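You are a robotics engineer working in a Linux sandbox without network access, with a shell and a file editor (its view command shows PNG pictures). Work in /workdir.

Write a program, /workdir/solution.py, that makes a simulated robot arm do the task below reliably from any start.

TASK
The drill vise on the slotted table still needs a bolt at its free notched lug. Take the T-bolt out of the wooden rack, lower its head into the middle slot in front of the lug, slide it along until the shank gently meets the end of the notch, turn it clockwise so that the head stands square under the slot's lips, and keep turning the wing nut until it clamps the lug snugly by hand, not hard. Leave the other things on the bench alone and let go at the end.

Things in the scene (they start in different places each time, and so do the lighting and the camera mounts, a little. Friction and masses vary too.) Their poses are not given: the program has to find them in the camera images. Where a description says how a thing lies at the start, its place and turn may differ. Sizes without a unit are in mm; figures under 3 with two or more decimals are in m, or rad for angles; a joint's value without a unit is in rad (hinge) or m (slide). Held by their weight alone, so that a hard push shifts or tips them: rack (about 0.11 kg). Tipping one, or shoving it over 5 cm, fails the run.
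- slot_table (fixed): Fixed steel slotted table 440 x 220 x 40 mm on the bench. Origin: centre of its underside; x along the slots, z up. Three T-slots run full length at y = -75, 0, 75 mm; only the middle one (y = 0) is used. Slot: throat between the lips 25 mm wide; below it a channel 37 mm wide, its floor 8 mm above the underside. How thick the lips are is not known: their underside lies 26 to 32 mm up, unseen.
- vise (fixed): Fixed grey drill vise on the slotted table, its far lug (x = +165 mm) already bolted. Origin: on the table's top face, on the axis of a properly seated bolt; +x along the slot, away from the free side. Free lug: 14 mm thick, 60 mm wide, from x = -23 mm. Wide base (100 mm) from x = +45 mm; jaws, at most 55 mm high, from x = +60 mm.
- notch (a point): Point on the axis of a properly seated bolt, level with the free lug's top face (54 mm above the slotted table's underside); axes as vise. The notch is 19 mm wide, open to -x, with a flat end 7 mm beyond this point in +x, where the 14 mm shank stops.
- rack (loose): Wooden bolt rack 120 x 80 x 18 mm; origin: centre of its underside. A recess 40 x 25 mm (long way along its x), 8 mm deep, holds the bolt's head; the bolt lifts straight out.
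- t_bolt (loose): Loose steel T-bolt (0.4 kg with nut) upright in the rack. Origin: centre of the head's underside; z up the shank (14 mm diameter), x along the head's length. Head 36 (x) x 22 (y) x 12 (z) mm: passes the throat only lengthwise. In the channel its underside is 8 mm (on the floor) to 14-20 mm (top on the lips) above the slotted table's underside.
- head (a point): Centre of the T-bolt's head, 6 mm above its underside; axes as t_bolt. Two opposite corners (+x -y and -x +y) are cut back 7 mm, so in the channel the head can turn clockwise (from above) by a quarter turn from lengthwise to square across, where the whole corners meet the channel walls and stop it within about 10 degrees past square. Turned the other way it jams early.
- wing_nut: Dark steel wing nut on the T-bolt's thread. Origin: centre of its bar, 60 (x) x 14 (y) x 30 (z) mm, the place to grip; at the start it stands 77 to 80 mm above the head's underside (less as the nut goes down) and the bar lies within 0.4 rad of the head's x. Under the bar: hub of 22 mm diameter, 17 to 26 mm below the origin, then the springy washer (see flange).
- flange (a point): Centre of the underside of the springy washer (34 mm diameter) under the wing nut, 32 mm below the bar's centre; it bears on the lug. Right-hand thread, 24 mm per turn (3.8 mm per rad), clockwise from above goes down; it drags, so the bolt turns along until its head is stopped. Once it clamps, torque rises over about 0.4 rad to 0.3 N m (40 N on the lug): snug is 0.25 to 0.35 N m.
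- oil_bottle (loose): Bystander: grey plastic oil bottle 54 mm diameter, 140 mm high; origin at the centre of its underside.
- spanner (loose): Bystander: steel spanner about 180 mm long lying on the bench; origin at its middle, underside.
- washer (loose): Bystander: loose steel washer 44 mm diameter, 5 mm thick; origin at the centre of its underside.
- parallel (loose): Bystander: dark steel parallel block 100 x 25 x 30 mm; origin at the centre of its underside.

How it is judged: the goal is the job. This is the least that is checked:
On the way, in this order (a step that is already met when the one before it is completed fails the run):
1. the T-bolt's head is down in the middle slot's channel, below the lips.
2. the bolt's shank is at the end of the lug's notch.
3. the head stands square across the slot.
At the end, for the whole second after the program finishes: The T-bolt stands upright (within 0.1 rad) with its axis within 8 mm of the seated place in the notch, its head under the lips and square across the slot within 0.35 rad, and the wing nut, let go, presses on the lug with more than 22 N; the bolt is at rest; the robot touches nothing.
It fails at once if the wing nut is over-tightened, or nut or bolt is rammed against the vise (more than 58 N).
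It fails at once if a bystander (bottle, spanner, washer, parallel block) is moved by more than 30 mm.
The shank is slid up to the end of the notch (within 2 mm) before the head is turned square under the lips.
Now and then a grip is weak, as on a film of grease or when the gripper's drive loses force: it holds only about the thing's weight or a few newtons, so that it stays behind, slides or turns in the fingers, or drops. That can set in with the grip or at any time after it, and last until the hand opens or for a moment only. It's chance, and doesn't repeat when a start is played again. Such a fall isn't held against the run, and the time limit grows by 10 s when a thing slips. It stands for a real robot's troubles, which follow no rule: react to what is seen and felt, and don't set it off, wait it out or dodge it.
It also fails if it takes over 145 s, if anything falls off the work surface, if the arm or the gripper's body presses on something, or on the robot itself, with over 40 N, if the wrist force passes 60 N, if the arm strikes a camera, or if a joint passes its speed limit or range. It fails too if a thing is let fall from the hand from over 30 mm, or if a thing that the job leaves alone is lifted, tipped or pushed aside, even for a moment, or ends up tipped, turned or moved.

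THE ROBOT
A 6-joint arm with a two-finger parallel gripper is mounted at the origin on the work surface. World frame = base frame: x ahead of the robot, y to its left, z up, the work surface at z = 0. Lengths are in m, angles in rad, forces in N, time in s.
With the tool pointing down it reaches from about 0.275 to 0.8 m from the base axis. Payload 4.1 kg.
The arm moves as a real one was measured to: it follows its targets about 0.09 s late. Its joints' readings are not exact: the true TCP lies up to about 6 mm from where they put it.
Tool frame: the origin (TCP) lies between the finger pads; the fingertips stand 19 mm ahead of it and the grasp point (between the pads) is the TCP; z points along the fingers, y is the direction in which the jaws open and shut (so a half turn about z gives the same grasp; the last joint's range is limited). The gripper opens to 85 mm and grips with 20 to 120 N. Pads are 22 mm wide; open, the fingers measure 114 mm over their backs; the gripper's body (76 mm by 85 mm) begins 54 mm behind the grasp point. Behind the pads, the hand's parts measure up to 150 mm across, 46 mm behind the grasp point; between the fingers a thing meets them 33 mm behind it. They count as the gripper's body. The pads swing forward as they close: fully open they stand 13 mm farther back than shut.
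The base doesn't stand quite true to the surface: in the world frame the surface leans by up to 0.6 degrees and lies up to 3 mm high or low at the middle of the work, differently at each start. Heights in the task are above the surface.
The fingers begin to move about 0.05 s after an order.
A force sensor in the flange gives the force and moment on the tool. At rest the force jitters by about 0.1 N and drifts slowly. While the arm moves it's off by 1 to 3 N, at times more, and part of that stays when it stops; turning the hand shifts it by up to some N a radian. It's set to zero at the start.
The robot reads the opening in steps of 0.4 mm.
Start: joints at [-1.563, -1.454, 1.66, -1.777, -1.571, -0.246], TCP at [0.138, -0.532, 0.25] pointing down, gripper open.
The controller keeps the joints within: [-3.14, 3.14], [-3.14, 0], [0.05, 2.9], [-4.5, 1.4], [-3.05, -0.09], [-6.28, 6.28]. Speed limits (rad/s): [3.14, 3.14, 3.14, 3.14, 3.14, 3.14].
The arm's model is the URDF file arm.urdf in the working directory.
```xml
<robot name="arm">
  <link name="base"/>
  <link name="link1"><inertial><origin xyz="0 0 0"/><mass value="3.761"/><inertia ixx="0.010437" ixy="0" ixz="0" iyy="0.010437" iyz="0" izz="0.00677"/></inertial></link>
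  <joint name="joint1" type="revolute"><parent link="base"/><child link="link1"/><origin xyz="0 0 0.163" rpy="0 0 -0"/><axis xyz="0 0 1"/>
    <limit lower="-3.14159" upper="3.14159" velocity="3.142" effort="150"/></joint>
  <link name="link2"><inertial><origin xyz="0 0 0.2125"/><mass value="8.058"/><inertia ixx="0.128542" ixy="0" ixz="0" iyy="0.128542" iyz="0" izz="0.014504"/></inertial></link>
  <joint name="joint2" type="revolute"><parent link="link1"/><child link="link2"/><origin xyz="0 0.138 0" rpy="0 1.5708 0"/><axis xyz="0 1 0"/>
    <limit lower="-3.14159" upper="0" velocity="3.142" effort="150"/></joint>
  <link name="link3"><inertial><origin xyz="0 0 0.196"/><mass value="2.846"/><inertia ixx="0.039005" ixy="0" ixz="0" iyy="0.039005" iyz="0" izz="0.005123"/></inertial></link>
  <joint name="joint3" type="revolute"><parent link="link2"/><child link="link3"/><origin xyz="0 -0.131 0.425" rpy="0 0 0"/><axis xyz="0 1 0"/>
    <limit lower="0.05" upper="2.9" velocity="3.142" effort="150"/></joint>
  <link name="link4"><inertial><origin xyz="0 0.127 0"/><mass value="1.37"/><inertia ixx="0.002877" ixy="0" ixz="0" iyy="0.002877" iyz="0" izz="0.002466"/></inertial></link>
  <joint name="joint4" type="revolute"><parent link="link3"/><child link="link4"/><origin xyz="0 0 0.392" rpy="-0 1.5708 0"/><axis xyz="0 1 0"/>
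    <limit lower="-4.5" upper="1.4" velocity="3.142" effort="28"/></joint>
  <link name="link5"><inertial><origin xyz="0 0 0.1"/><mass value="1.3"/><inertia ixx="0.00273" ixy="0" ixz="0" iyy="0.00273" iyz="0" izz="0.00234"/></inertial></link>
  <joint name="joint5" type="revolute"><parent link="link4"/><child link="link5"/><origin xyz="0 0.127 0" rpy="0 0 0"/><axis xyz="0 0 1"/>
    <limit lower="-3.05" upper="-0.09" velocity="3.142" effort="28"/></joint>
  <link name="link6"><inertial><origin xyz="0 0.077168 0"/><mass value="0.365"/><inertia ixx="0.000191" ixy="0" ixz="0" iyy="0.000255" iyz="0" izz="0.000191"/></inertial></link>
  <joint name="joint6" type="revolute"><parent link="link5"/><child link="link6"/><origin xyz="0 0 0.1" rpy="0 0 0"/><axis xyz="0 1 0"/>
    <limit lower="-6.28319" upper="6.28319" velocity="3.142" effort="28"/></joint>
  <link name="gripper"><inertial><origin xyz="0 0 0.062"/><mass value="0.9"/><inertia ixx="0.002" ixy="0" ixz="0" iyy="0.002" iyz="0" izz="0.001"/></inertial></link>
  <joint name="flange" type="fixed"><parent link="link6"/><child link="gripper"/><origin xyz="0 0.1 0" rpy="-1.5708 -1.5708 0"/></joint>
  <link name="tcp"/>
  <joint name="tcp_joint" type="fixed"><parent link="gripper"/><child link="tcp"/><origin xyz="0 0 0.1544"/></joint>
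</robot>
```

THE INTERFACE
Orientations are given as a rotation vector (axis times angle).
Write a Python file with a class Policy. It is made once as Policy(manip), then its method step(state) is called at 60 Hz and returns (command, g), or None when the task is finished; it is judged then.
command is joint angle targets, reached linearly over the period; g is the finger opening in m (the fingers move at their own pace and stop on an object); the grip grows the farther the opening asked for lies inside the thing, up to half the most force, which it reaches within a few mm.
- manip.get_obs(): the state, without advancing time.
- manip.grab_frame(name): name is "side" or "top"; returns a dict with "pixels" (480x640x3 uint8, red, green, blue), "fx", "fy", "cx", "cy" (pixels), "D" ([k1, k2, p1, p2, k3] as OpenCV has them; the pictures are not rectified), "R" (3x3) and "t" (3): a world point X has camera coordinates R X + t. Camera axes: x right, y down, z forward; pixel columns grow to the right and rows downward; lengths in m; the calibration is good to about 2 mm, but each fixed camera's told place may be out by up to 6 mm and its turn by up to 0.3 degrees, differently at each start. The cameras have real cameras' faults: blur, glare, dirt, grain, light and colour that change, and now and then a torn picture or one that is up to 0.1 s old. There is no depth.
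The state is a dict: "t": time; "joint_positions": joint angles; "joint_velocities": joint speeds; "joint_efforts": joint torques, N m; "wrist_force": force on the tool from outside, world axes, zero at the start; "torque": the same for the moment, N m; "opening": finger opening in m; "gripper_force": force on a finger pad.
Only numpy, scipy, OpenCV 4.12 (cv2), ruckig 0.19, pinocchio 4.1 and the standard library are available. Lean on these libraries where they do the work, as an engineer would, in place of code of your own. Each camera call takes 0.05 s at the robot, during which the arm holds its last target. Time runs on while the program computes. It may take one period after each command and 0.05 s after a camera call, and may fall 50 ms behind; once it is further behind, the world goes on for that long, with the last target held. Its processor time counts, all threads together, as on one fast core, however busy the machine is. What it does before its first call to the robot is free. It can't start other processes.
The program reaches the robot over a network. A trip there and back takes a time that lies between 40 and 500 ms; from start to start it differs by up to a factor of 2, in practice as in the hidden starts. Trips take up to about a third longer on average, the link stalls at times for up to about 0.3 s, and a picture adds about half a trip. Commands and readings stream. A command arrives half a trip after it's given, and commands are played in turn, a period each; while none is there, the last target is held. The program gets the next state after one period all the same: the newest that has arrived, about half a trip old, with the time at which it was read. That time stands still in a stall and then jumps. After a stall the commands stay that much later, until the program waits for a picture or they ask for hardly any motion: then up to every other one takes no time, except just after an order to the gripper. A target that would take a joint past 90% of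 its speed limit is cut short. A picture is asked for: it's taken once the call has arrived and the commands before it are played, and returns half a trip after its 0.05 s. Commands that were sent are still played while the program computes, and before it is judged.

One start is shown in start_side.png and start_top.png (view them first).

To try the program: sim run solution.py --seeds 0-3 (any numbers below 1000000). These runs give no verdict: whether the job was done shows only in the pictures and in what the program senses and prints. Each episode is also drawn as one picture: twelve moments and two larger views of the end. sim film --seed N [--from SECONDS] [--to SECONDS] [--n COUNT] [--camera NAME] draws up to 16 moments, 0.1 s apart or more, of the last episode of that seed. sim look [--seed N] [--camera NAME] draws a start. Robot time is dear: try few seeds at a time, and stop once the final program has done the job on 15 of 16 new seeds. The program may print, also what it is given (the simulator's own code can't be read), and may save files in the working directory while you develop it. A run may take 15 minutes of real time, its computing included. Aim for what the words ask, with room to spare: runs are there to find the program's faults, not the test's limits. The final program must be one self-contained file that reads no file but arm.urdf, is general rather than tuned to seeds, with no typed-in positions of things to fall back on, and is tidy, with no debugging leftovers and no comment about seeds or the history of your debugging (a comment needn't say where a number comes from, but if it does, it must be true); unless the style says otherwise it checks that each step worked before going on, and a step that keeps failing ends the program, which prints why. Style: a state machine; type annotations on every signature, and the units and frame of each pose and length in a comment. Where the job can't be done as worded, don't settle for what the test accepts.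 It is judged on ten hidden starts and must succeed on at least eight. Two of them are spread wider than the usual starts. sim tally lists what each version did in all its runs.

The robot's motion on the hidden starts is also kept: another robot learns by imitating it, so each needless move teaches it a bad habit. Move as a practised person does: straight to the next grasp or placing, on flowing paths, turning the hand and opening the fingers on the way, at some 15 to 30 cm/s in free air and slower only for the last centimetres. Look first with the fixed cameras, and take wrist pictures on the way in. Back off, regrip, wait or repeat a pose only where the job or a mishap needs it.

View /workdir/start_side.png

View /workdir/start_top.png

```bash
cd /workdir; ls -la; cat arm.urdf | head -5; sim --help; sim run --help; sim look --help; sim film --help; nproc; python --version
```

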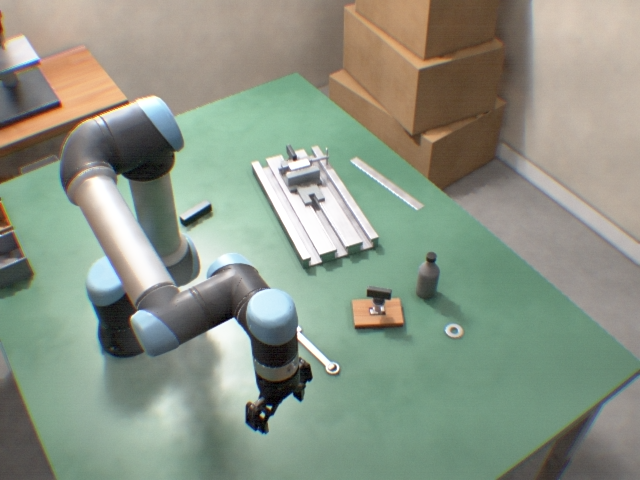

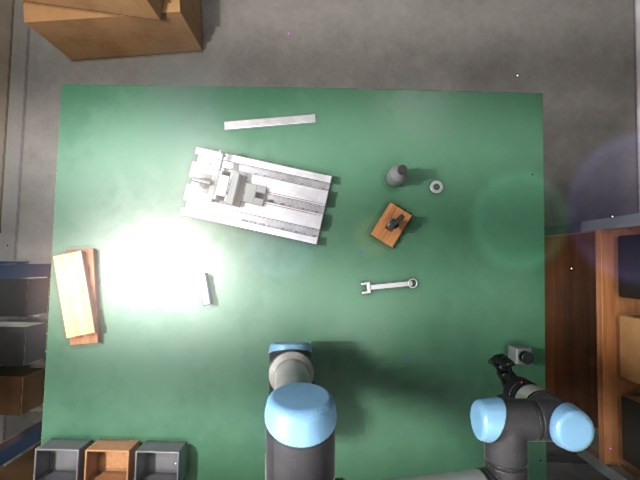

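```text
total 700
drwxr-xr-x  3 agent agent   4096 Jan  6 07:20 .
drwxr-xr-x 23 root  root    4096 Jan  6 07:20 ..
-rw-r--r--  1 agent agent   2853 Jan  1  1970 arm.urdf
drwxr-xr-x  2 agent agent   4096 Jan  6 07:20 pics
-rw-r--r--  1 agent agent 399045 Jan  1  1970 start_side.png
-rw-r--r--  1 agent agent 297069 Jan  1  1970 start_top.png
<robot name="arm">
  <link name="base"/>
  <link name="link1"><inertial><origin xyz="0 0 0"/><mass value="3.761"/><inertia ixx="0.010437" ixy="0" ixz="0" iyy="0.010437" iyz="0" izz="0.00677"/></inertial></link>
  <joint name="joint1" type="revolute"><parent link="base"/><child link="link1"/><origin xyz="0 0 0.163" rpy="0 0 -0"/><axis xyz="0 0 1"/>
    <limit lower="-3.14159" upper="3.14159" velocity="3.142" effort="150"/></joint>
usage: sim [-h] {run,look,film,tally} ...

positional arguments:
  {run,look,film,tally}

options:
  -h, --help            show this help message and exit
usage: sim run [-h] [--seeds SEEDS] [--film] program

positional arguments:
  program

options:
  -h, --help     show this help message and exit
  --seeds SEEDS
  --film
usage: sim look [-h] [--seed SEED] [--camera CAMERA]

options:
  -h, --help       show this help message and exit
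  --seed SEED
  --camera CAMERA
usage: sim film [-h] [--seed SEED] [--from START] [--to STOP] [--n N]
                [--camera CAMERA]

options:
  -h, --help       show this help message and exit
  --seed SEED
  --from START
  --to STOP
  --n N
  --camera CAMERA
4
Python 3.13.15
```

```bash
cd /workdir; for s in 0 1 2; do sim look --seed $s; done; sim look --seed 0 --camera top; sim look --seed 0 --camera foo; ls -la pics; sim tally; python -c "import matplotlib" ; pip list 2>/dev/null
```

```text
picture: /workdir/pics/look_1.png
picture: /workdir/pics/look_2.png
picture: /workdir/pics/look_3.png
picture: /workdir/pics/look_4.png
total 1268
drwxr-xr-x 2 agent agent   4096 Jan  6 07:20 .
drwxr-xr-x 3 agent agent   4096 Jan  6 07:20 ..
-rw-r--r-- 1 agent agent 322438 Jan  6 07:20 look_1.png
-rw-r--r-- 1 agent agent 328566 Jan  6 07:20 look_2.png
-rw-r--r-- 1 agent agent 325163 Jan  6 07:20 look_3.png
-rw-r--r-- 1 agent agent 305363 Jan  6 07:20 look_4.png
no runs yet
refused: cameras: side, top
Traceback (most recent call last):
  File "<string>", line 1, in <module>
    import matplotlib
ModuleNotFoundError: No module named 'matplotlib'
```

View /workdir/pics/look_1.png

View /workdir/pics/look_2.png

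View /workdir/pics/look_3.png

View /workdir/pics/look_4.png

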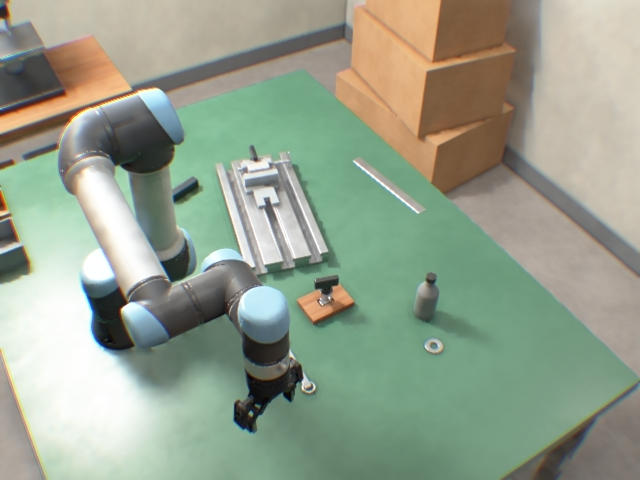

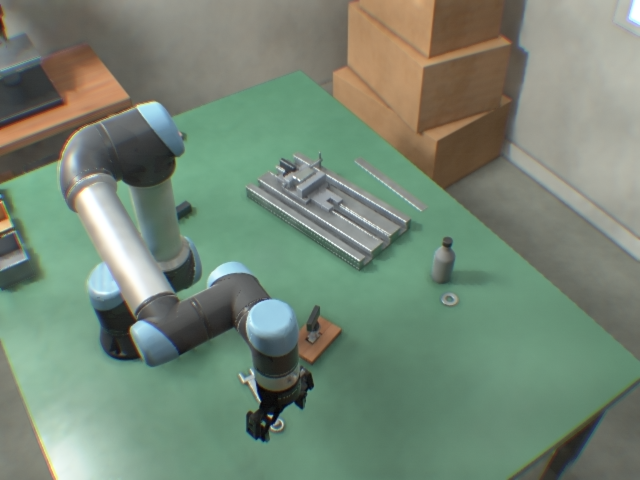

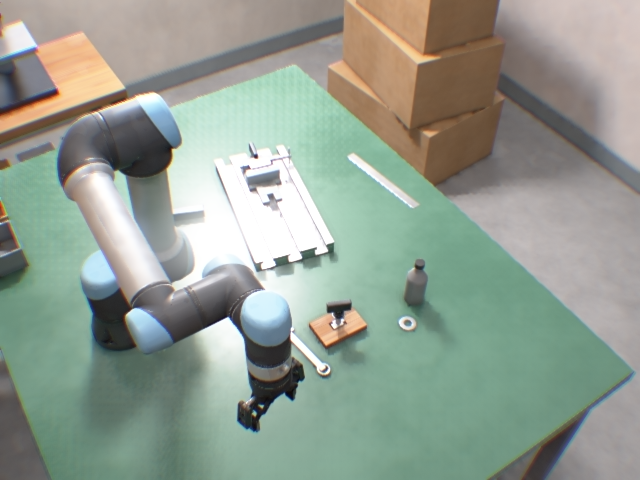

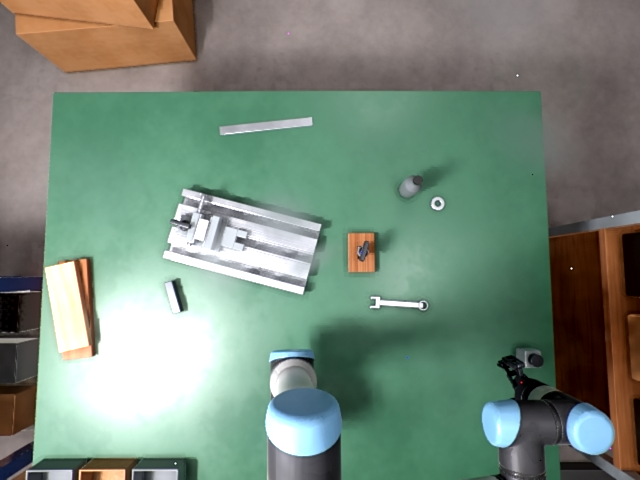

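```bash
mkdir -p /workdir/dev/cap; cd /workdir; cat > dev/capture.py <<'E'
import numpy as np, pickle, os, time
class Policy:
    def __init__(s, manip):
        s.m=manip; s.n=0; s.d={'top':[],'side':[],'st':[]}
    def step(s, st):
        if s.n==0:
            s.q=np.array(st['joint_positions'])
            for i in range(2):
                for c in('top','side'):
                    t0=s.m.get_obs()['t']
                    s.d[c].append(s.m.grab_frame(c)); print(c,round(t0,3),round(s.m.get_obs()['t'],3),end='; ')
        s.n+=1; s.d['st'].append(st)
        if s.n>5:
            k=len(os.listdir('/workdir/dev/cap'))
            pickle.dump(s.d,open(f'/workdir/dev/cap/{k:03d}.pkl','wb'))
            print(k,[round(x['t'],3) for x in s.d['st']])
            if k==0:
                print(st)
                for c in('top','side'): print({a:b for a,b in s.d[c][0].items() if a!='pixels'})
            return None
        return s.q,0.085
E
time sim run dev/capture.py --seeds 0-3; ls dev/cap pics
```

```text
seed 0: ran (3.88 s)
  peaks (forces smoothed over 0.04 s; joint_speed as a share of its limit): {'wrist_N': 0.02, 'joint_speed': 0.0}
  printed:
    top 0.0 0.417; side 0.417 0.967; top 0.967 1.542; side 1.542 2.142; 1 [0.0, 2.15, 2.158, 2.175, 2.192, 2.208]
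seed 1: ran (4.35 s)
  peaks (forces smoothed over 0.04 s; joint_speed as a share of its limit): {'wrist_N': 0.02, 'joint_speed': 0.0}
  printed:
    top 0.0 0.467; side 0.467 1.158; top 1.158 1.833; side 1.833 2.517; 2 [0.0, 2.533, 2.567, 2.583, 2.6, 2.608]
seed 2: ran (3.57 s)
  peaks (forces smoothed over 0.04 s; joint_speed as a share of its limit): {'wrist_N': 0.03, 'joint_speed': 0.0}
  printed:
    top 0.0 0.35; side 0.35 0.85; top 0.85 1.358; side 1.358 1.883; 0 [0.0, 1.9, 1.908, 1.925, 1.942, 1.967]
    {'t': 1.9667, 'joint_positions': array([-1.563108, -1.453524,  1.660008, -1.777296, -1.5708  , -0.246108]), 'joint_velocities': array([ 3.63833327e-04, -2.96015628e-04,  3.89656222e-04, -4.77243883e-04,
           -4.33184693e-05, -5.47769597e-04]), 'joint_efforts': array([-1.63939496e-01, -2.78541629e+01, -2.26662653e+01, -2.50562919e+00,
            4.60125634e-03,  2.40943876e-03]), 'wrist_force': array([0.12611592, 0.00215314, 0.0057889 ]), 'torque': array([0.00777343, 0.00926689, 0.00395984]), 'gripper_force': 0.0, 'opening': 0.085376}
    {'fx': 390.05, 'fy': 389.66, 'cx': 321.43, 'cy': 240.47, 'D': array([-5.334e-02,  6.130e-02,  9.000e-05,  2.300e-04, -2.032e-02]), 'R': array([[ 0.01454617, -0.99971299,  0.01903531],
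           [-0.99611743, -0.01614168, -0.08654202],
           [ 0.08682445, -0.01770255, -0.99606633]]), 't': array([-0.08420779,  0.51169286,  1.20161185])}
    {'fx': 676.6, 'fy': 676.6, 'cx': 313.0, 'cy': 246.1, 'D': array([-0.1741,  0.    ,  0.    ,  0.    ,  0.    ]), 'R': array([[ 0.8440502 , -0.53622002,  0.00688094],
           [-0.38412276, -0.61349189, -0.68998363],
           [ 0.37420443,  0.5797377 , -0.72379227]]), 't': array([-0.48179298,  0.20751105,  1.66557115])}
seed 3: ran (3.29 s)
  peaks (forces smoothed over 0.04 s; joint_speed as a share of its limit): {'wrist_N': 0.02, 'joint_speed': 0.0}
  printed:
    top 0.0 0.3; side 0.3 0.75; top 0.75 1.192; side 1.192 1.625; 3 [0.0, 1.642, 1.658, 1.675, 1.692, 1.708]
seed 0 drawn, picture: /workdir/pics/film_4_0.png
seed 1 drawn, picture: /workdir/pics/film_4_1.png
seed 2 drawn, picture: /workdir/pics/film_4_2.png
seed 3 drawn, picture: /workdir/pics/film_4_3.png
4 run
dev/cap:
000.pkl
001.pkl
002.pkl
003.pkl

pics:
film_4_0.png
film_4_1.png
film_4_2.png
film_4_3.png
look_1.png
look_2.png
look_3.png
look_4.png

real	0m10.448s
user	0m0.033s
sys	0m0.007s
```

```bash
cd /workdir; cd dev/cap; mv 001.pkl s0.pkl; mv 002.pkl s1.pkl; mv 000.pkl s2.pkl; mv 003.pkl s3.pkl; cd ../..
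sed -i "s|k=len(os.listdir('/workdir/dev/cap'))|k=int(abs(s.d['top'][0]['t'][0])*1e7)%1000000+1|; s|{k:03d}|h{k}|; s|print(k,\[.*|print('KEY',k)|" dev/capture.py
sim run dev/capture.py --seeds 4-19 > dev/cap.log; python - <<'E'
import re,os
t=open('/workdir/dev/cap.log').read()
for s,k in re.findall(r'seed (\d+): ran.*?KEY (\d+)',t,re.S): os.rename(f'/workdir/dev/cap/h{k}.pkl',f'/workdir/dev/cap/s{s}.pkl')
E
grep top dev/cap.log; ls dev/cap
cat > dev/mont.py <<'E'
import pickle,cv2,numpy as np
for cam,box in(('top',(130,100,490,340)),('side',(170,110,530,390))):
    ims=[]
    for s in range(20):
        d=pickle.load(open(f'/workdir/dev/cap/s{s}.pkl','rb'))
        im=d[cam][0]['pixels'][box[1]:box[3],box[0]:box[2],::-1].copy()
        cv2.putText(im,str(s),(5,20),0,.7,(0,0,255),2); ims.append(im)
    cv2.imwrite(f'/workdir/dev/m_{cam}.png',np.vstack([np.hstack(ims[i*5:i*5+5]) for i in range(4)]))
E
python dev/mont.py
```

View /workdir/dev/m_top.png

View /workdir/dev/m_side.png

```text
    top 0.0 0.492; side 0.492 1.258; top 1.258 2.017; side 2.017 2.8; KEY 623226
    top 0.0 0.483; side 0.483 1.192; top 1.192 1.908; side 1.908 2.65; KEY 660584
    top 0.0 0.433; side 0.433 0.95; top 0.95 1.725; side 1.725 2.358; KEY 858236
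    top 0.0 0.308; side 0.308 0.783; top 0.783 1.233; side 1.233 1.675; KEY 670457
    top 0.0 0.467; side 0.467 1.1; top 1.1 1.725; side 1.725 2.2; KEY 967772
    top 0.0 0.375; side 0.375 0.883; top 0.883 1.4; side 1.4 1.917; KEY 555814
    top 0.0 0.408; side 0.408 0.908; top 0.908 1.592; side 1.592 2.183; KEY 921698
    top 0.0 0.3; side 0.3 0.733; top 0.733 1.233; side 1.233 1.733; KEY 513897
    top 0.0 0.358; side 0.358 0.942; top 0.942 1.508; side 1.508 2.067; KEY 758930
    top 0.0 0.508; side 0.508 1.275; top 1.275 2.0; side 2.0 2.733; KEY 582264
    top 0.0 0.55; side 0.55 1.392; top 1.392 2.167; side 2.167 2.992; KEY 841437
    top 0.0 0.483; side 0.483 1.192; top 1.192 1.908; side 1.908 2.633; KEY 587729
    top 0.0 0.483; side 0.483 1.183; top 1.183 1.883; side 1.883 2.567; KEY 472427
    top 0.0 0.35; side 0.35 0.875; top 0.875 1.383; side 1.383 1.892; KEY 549608
    top 0.0 0.542; side 0.542 1.25; top 1.25 1.992; side 1.992 2.783; KEY 641782
    top 0.0 0.5; side 0.5 1.15; top 1.15 1.808; side 1.808 2.442; KEY 769813
s0.pkl
s1.pkl
s10.pkl
s11.pkl
s12.pkl
s13.pkl
s14.pkl
s15.pkl
s16.pkl
s17.pkl
s18.pkl
s19.pkl
s2.pkl
s3.pkl
s4.pkl
s5.pkl
s6.pkl
s7.pkl
s8.pkl
s9.pkl
```

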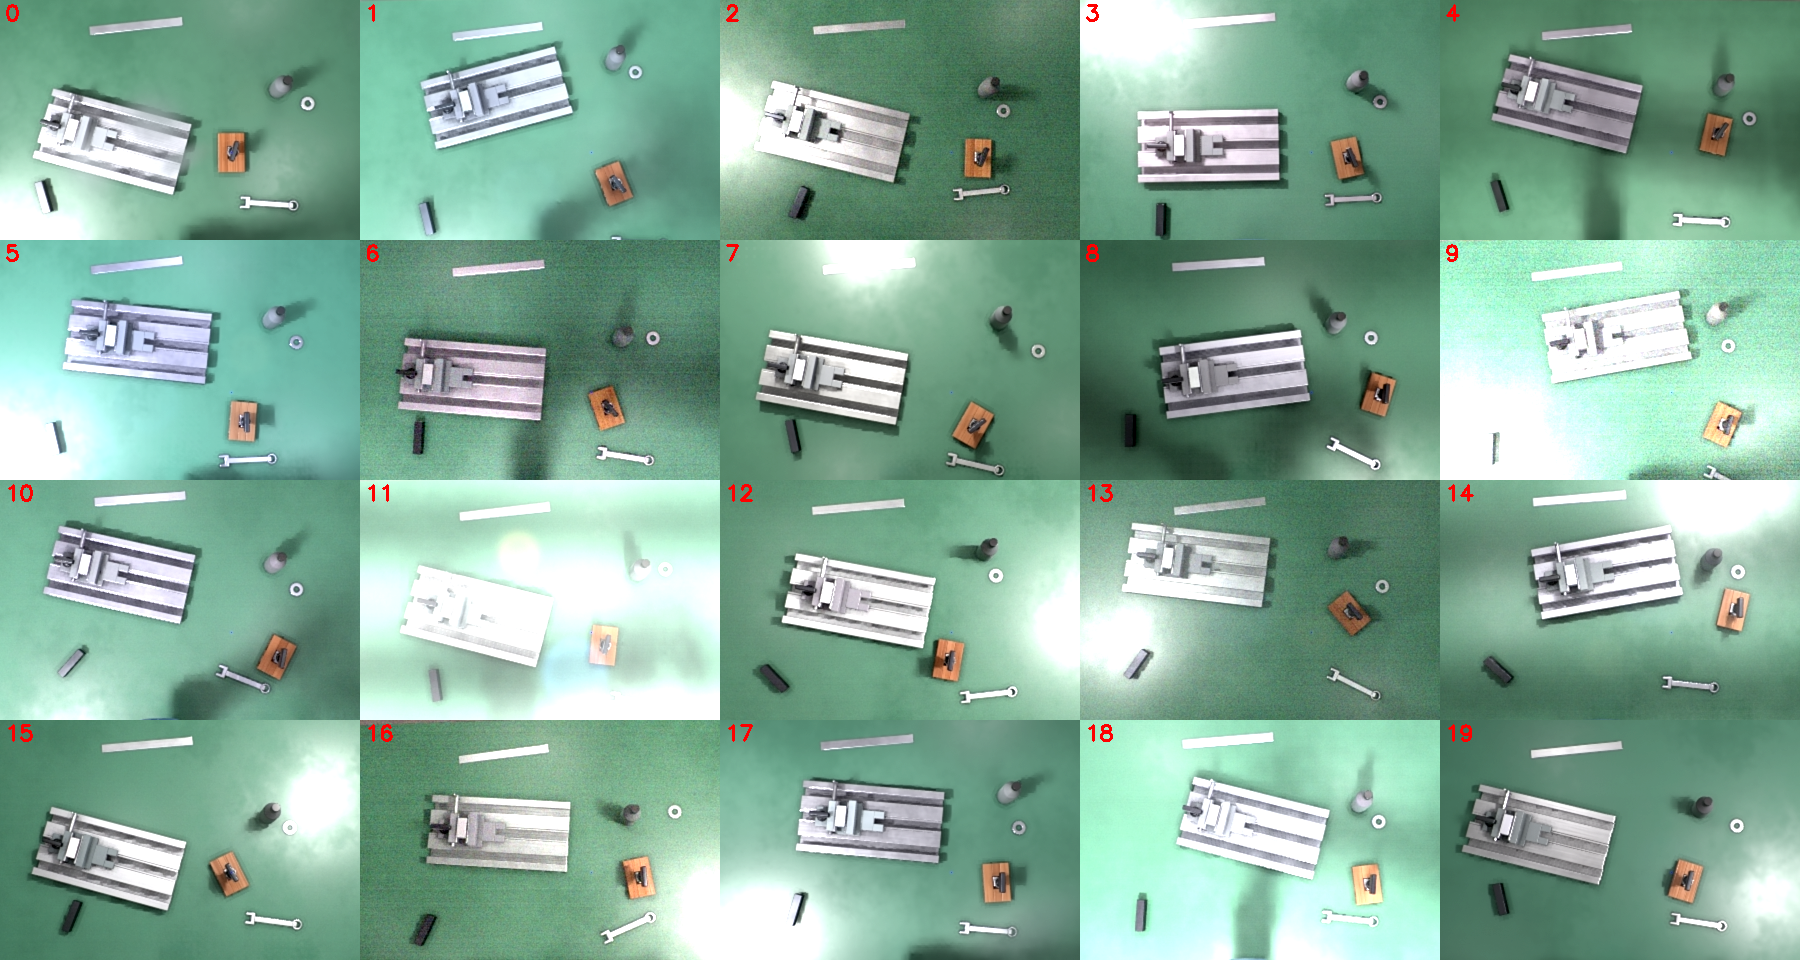

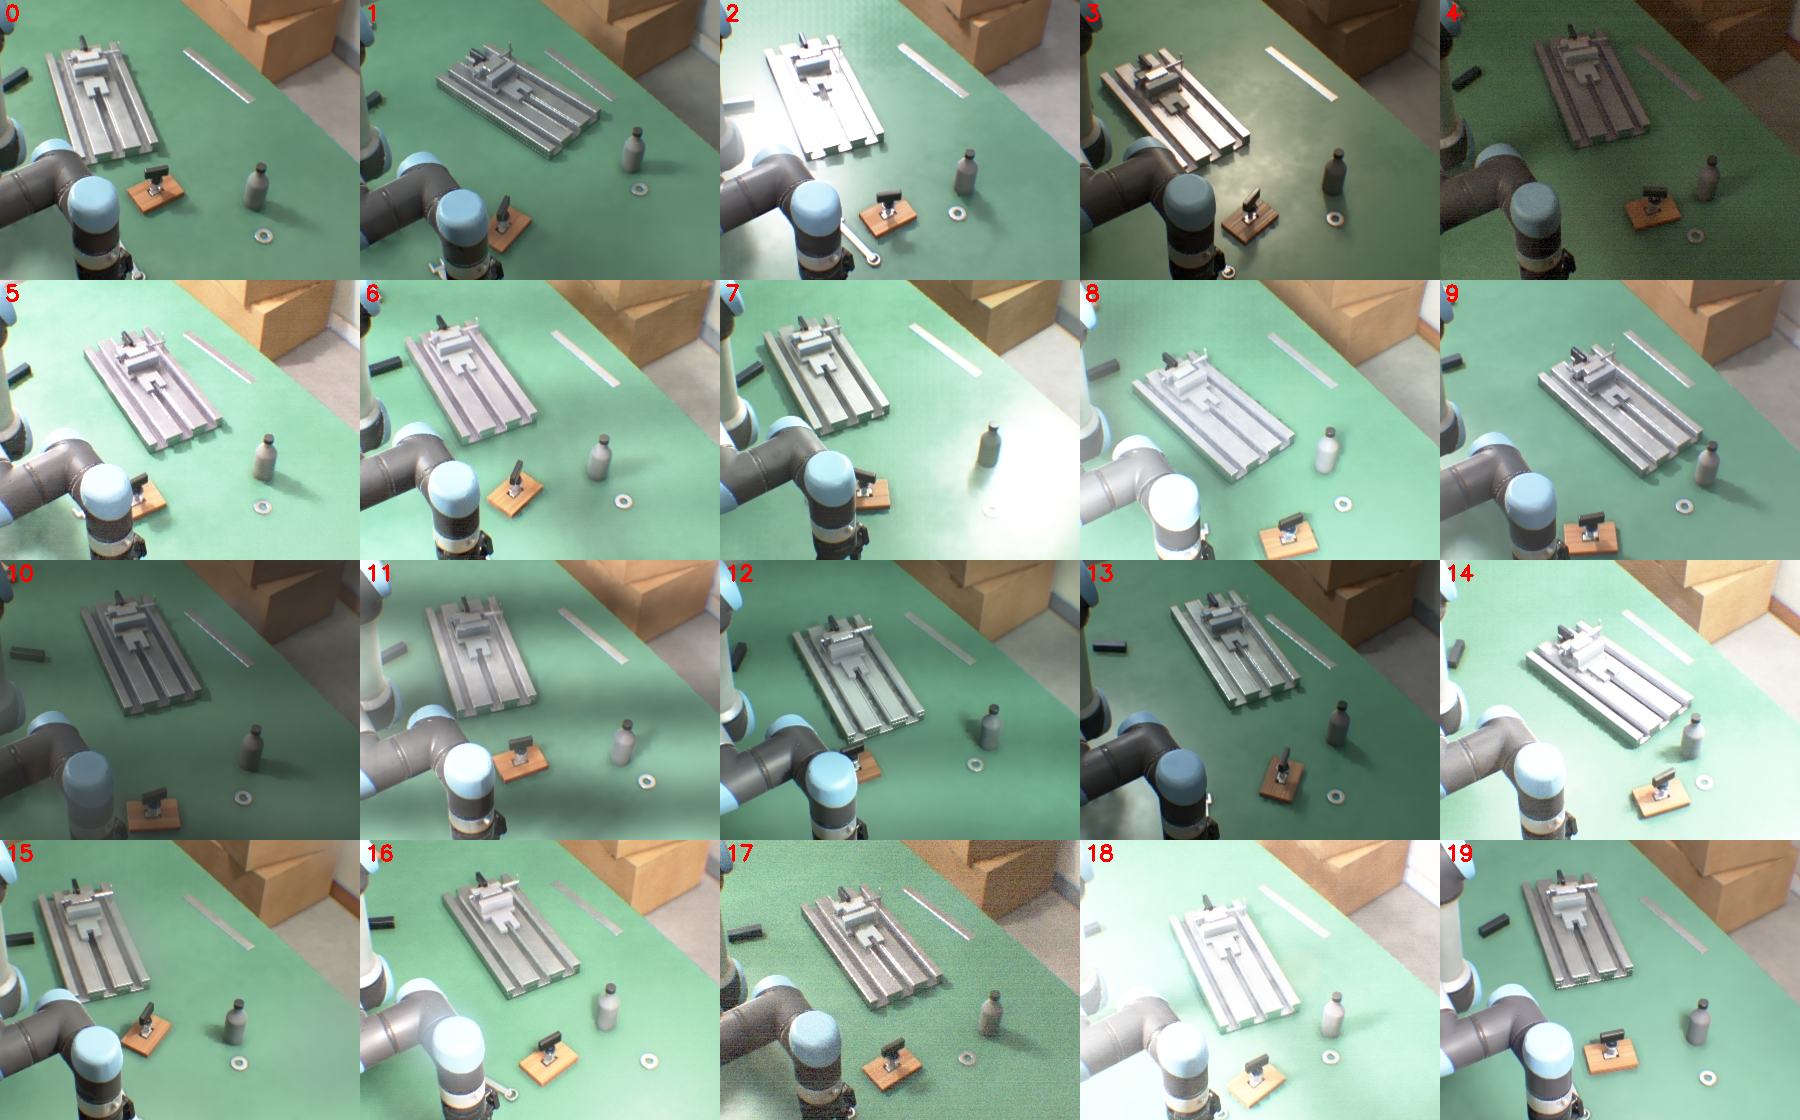

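```bash
cd /workdir; cat > dev/zoom.py <<'E'
import pickle,cv2,numpy as np
def crop(s,cam,cx,cy,r,z):
    d=pickle.load(open(f'/workdir/dev/cap/s{s}.pkl','rb'))
    im=d[cam][0]['pixels'][cy-r:cy+r,cx-r:cx+r,::-1]
    return cv2.resize(im,None,fx=z,fy=z,interpolation=cv2.INTER_CUBIC)
a=[crop(0,'top',363,252,30,8),crop(3,'top',397,258,30,8),crop(17,'top',407,262,30,8)]
b=[crop(0,'side',326,297,30,8),crop(3,'side',341,322,30,8),crop(6,'side',326,315,30,8)]
cv2.imwrite('dev/z1.png',np.vstack([np.hstack(a),np.hstack(b)]))
a=[crop(3,'top',255,245,80,5),crop(17,'top',285,200,80,5)]
b=[crop(1,'side',328,205,80,5),crop(19,'side',298,200,80,5)]
cv2.imwrite('dev/z2.png',np.vstack([np.hstack(a),np.hstack(b)]))
E
python dev/zoom.py
```

View /workdir/dev/z1.png

View /workdir/dev/z2.png

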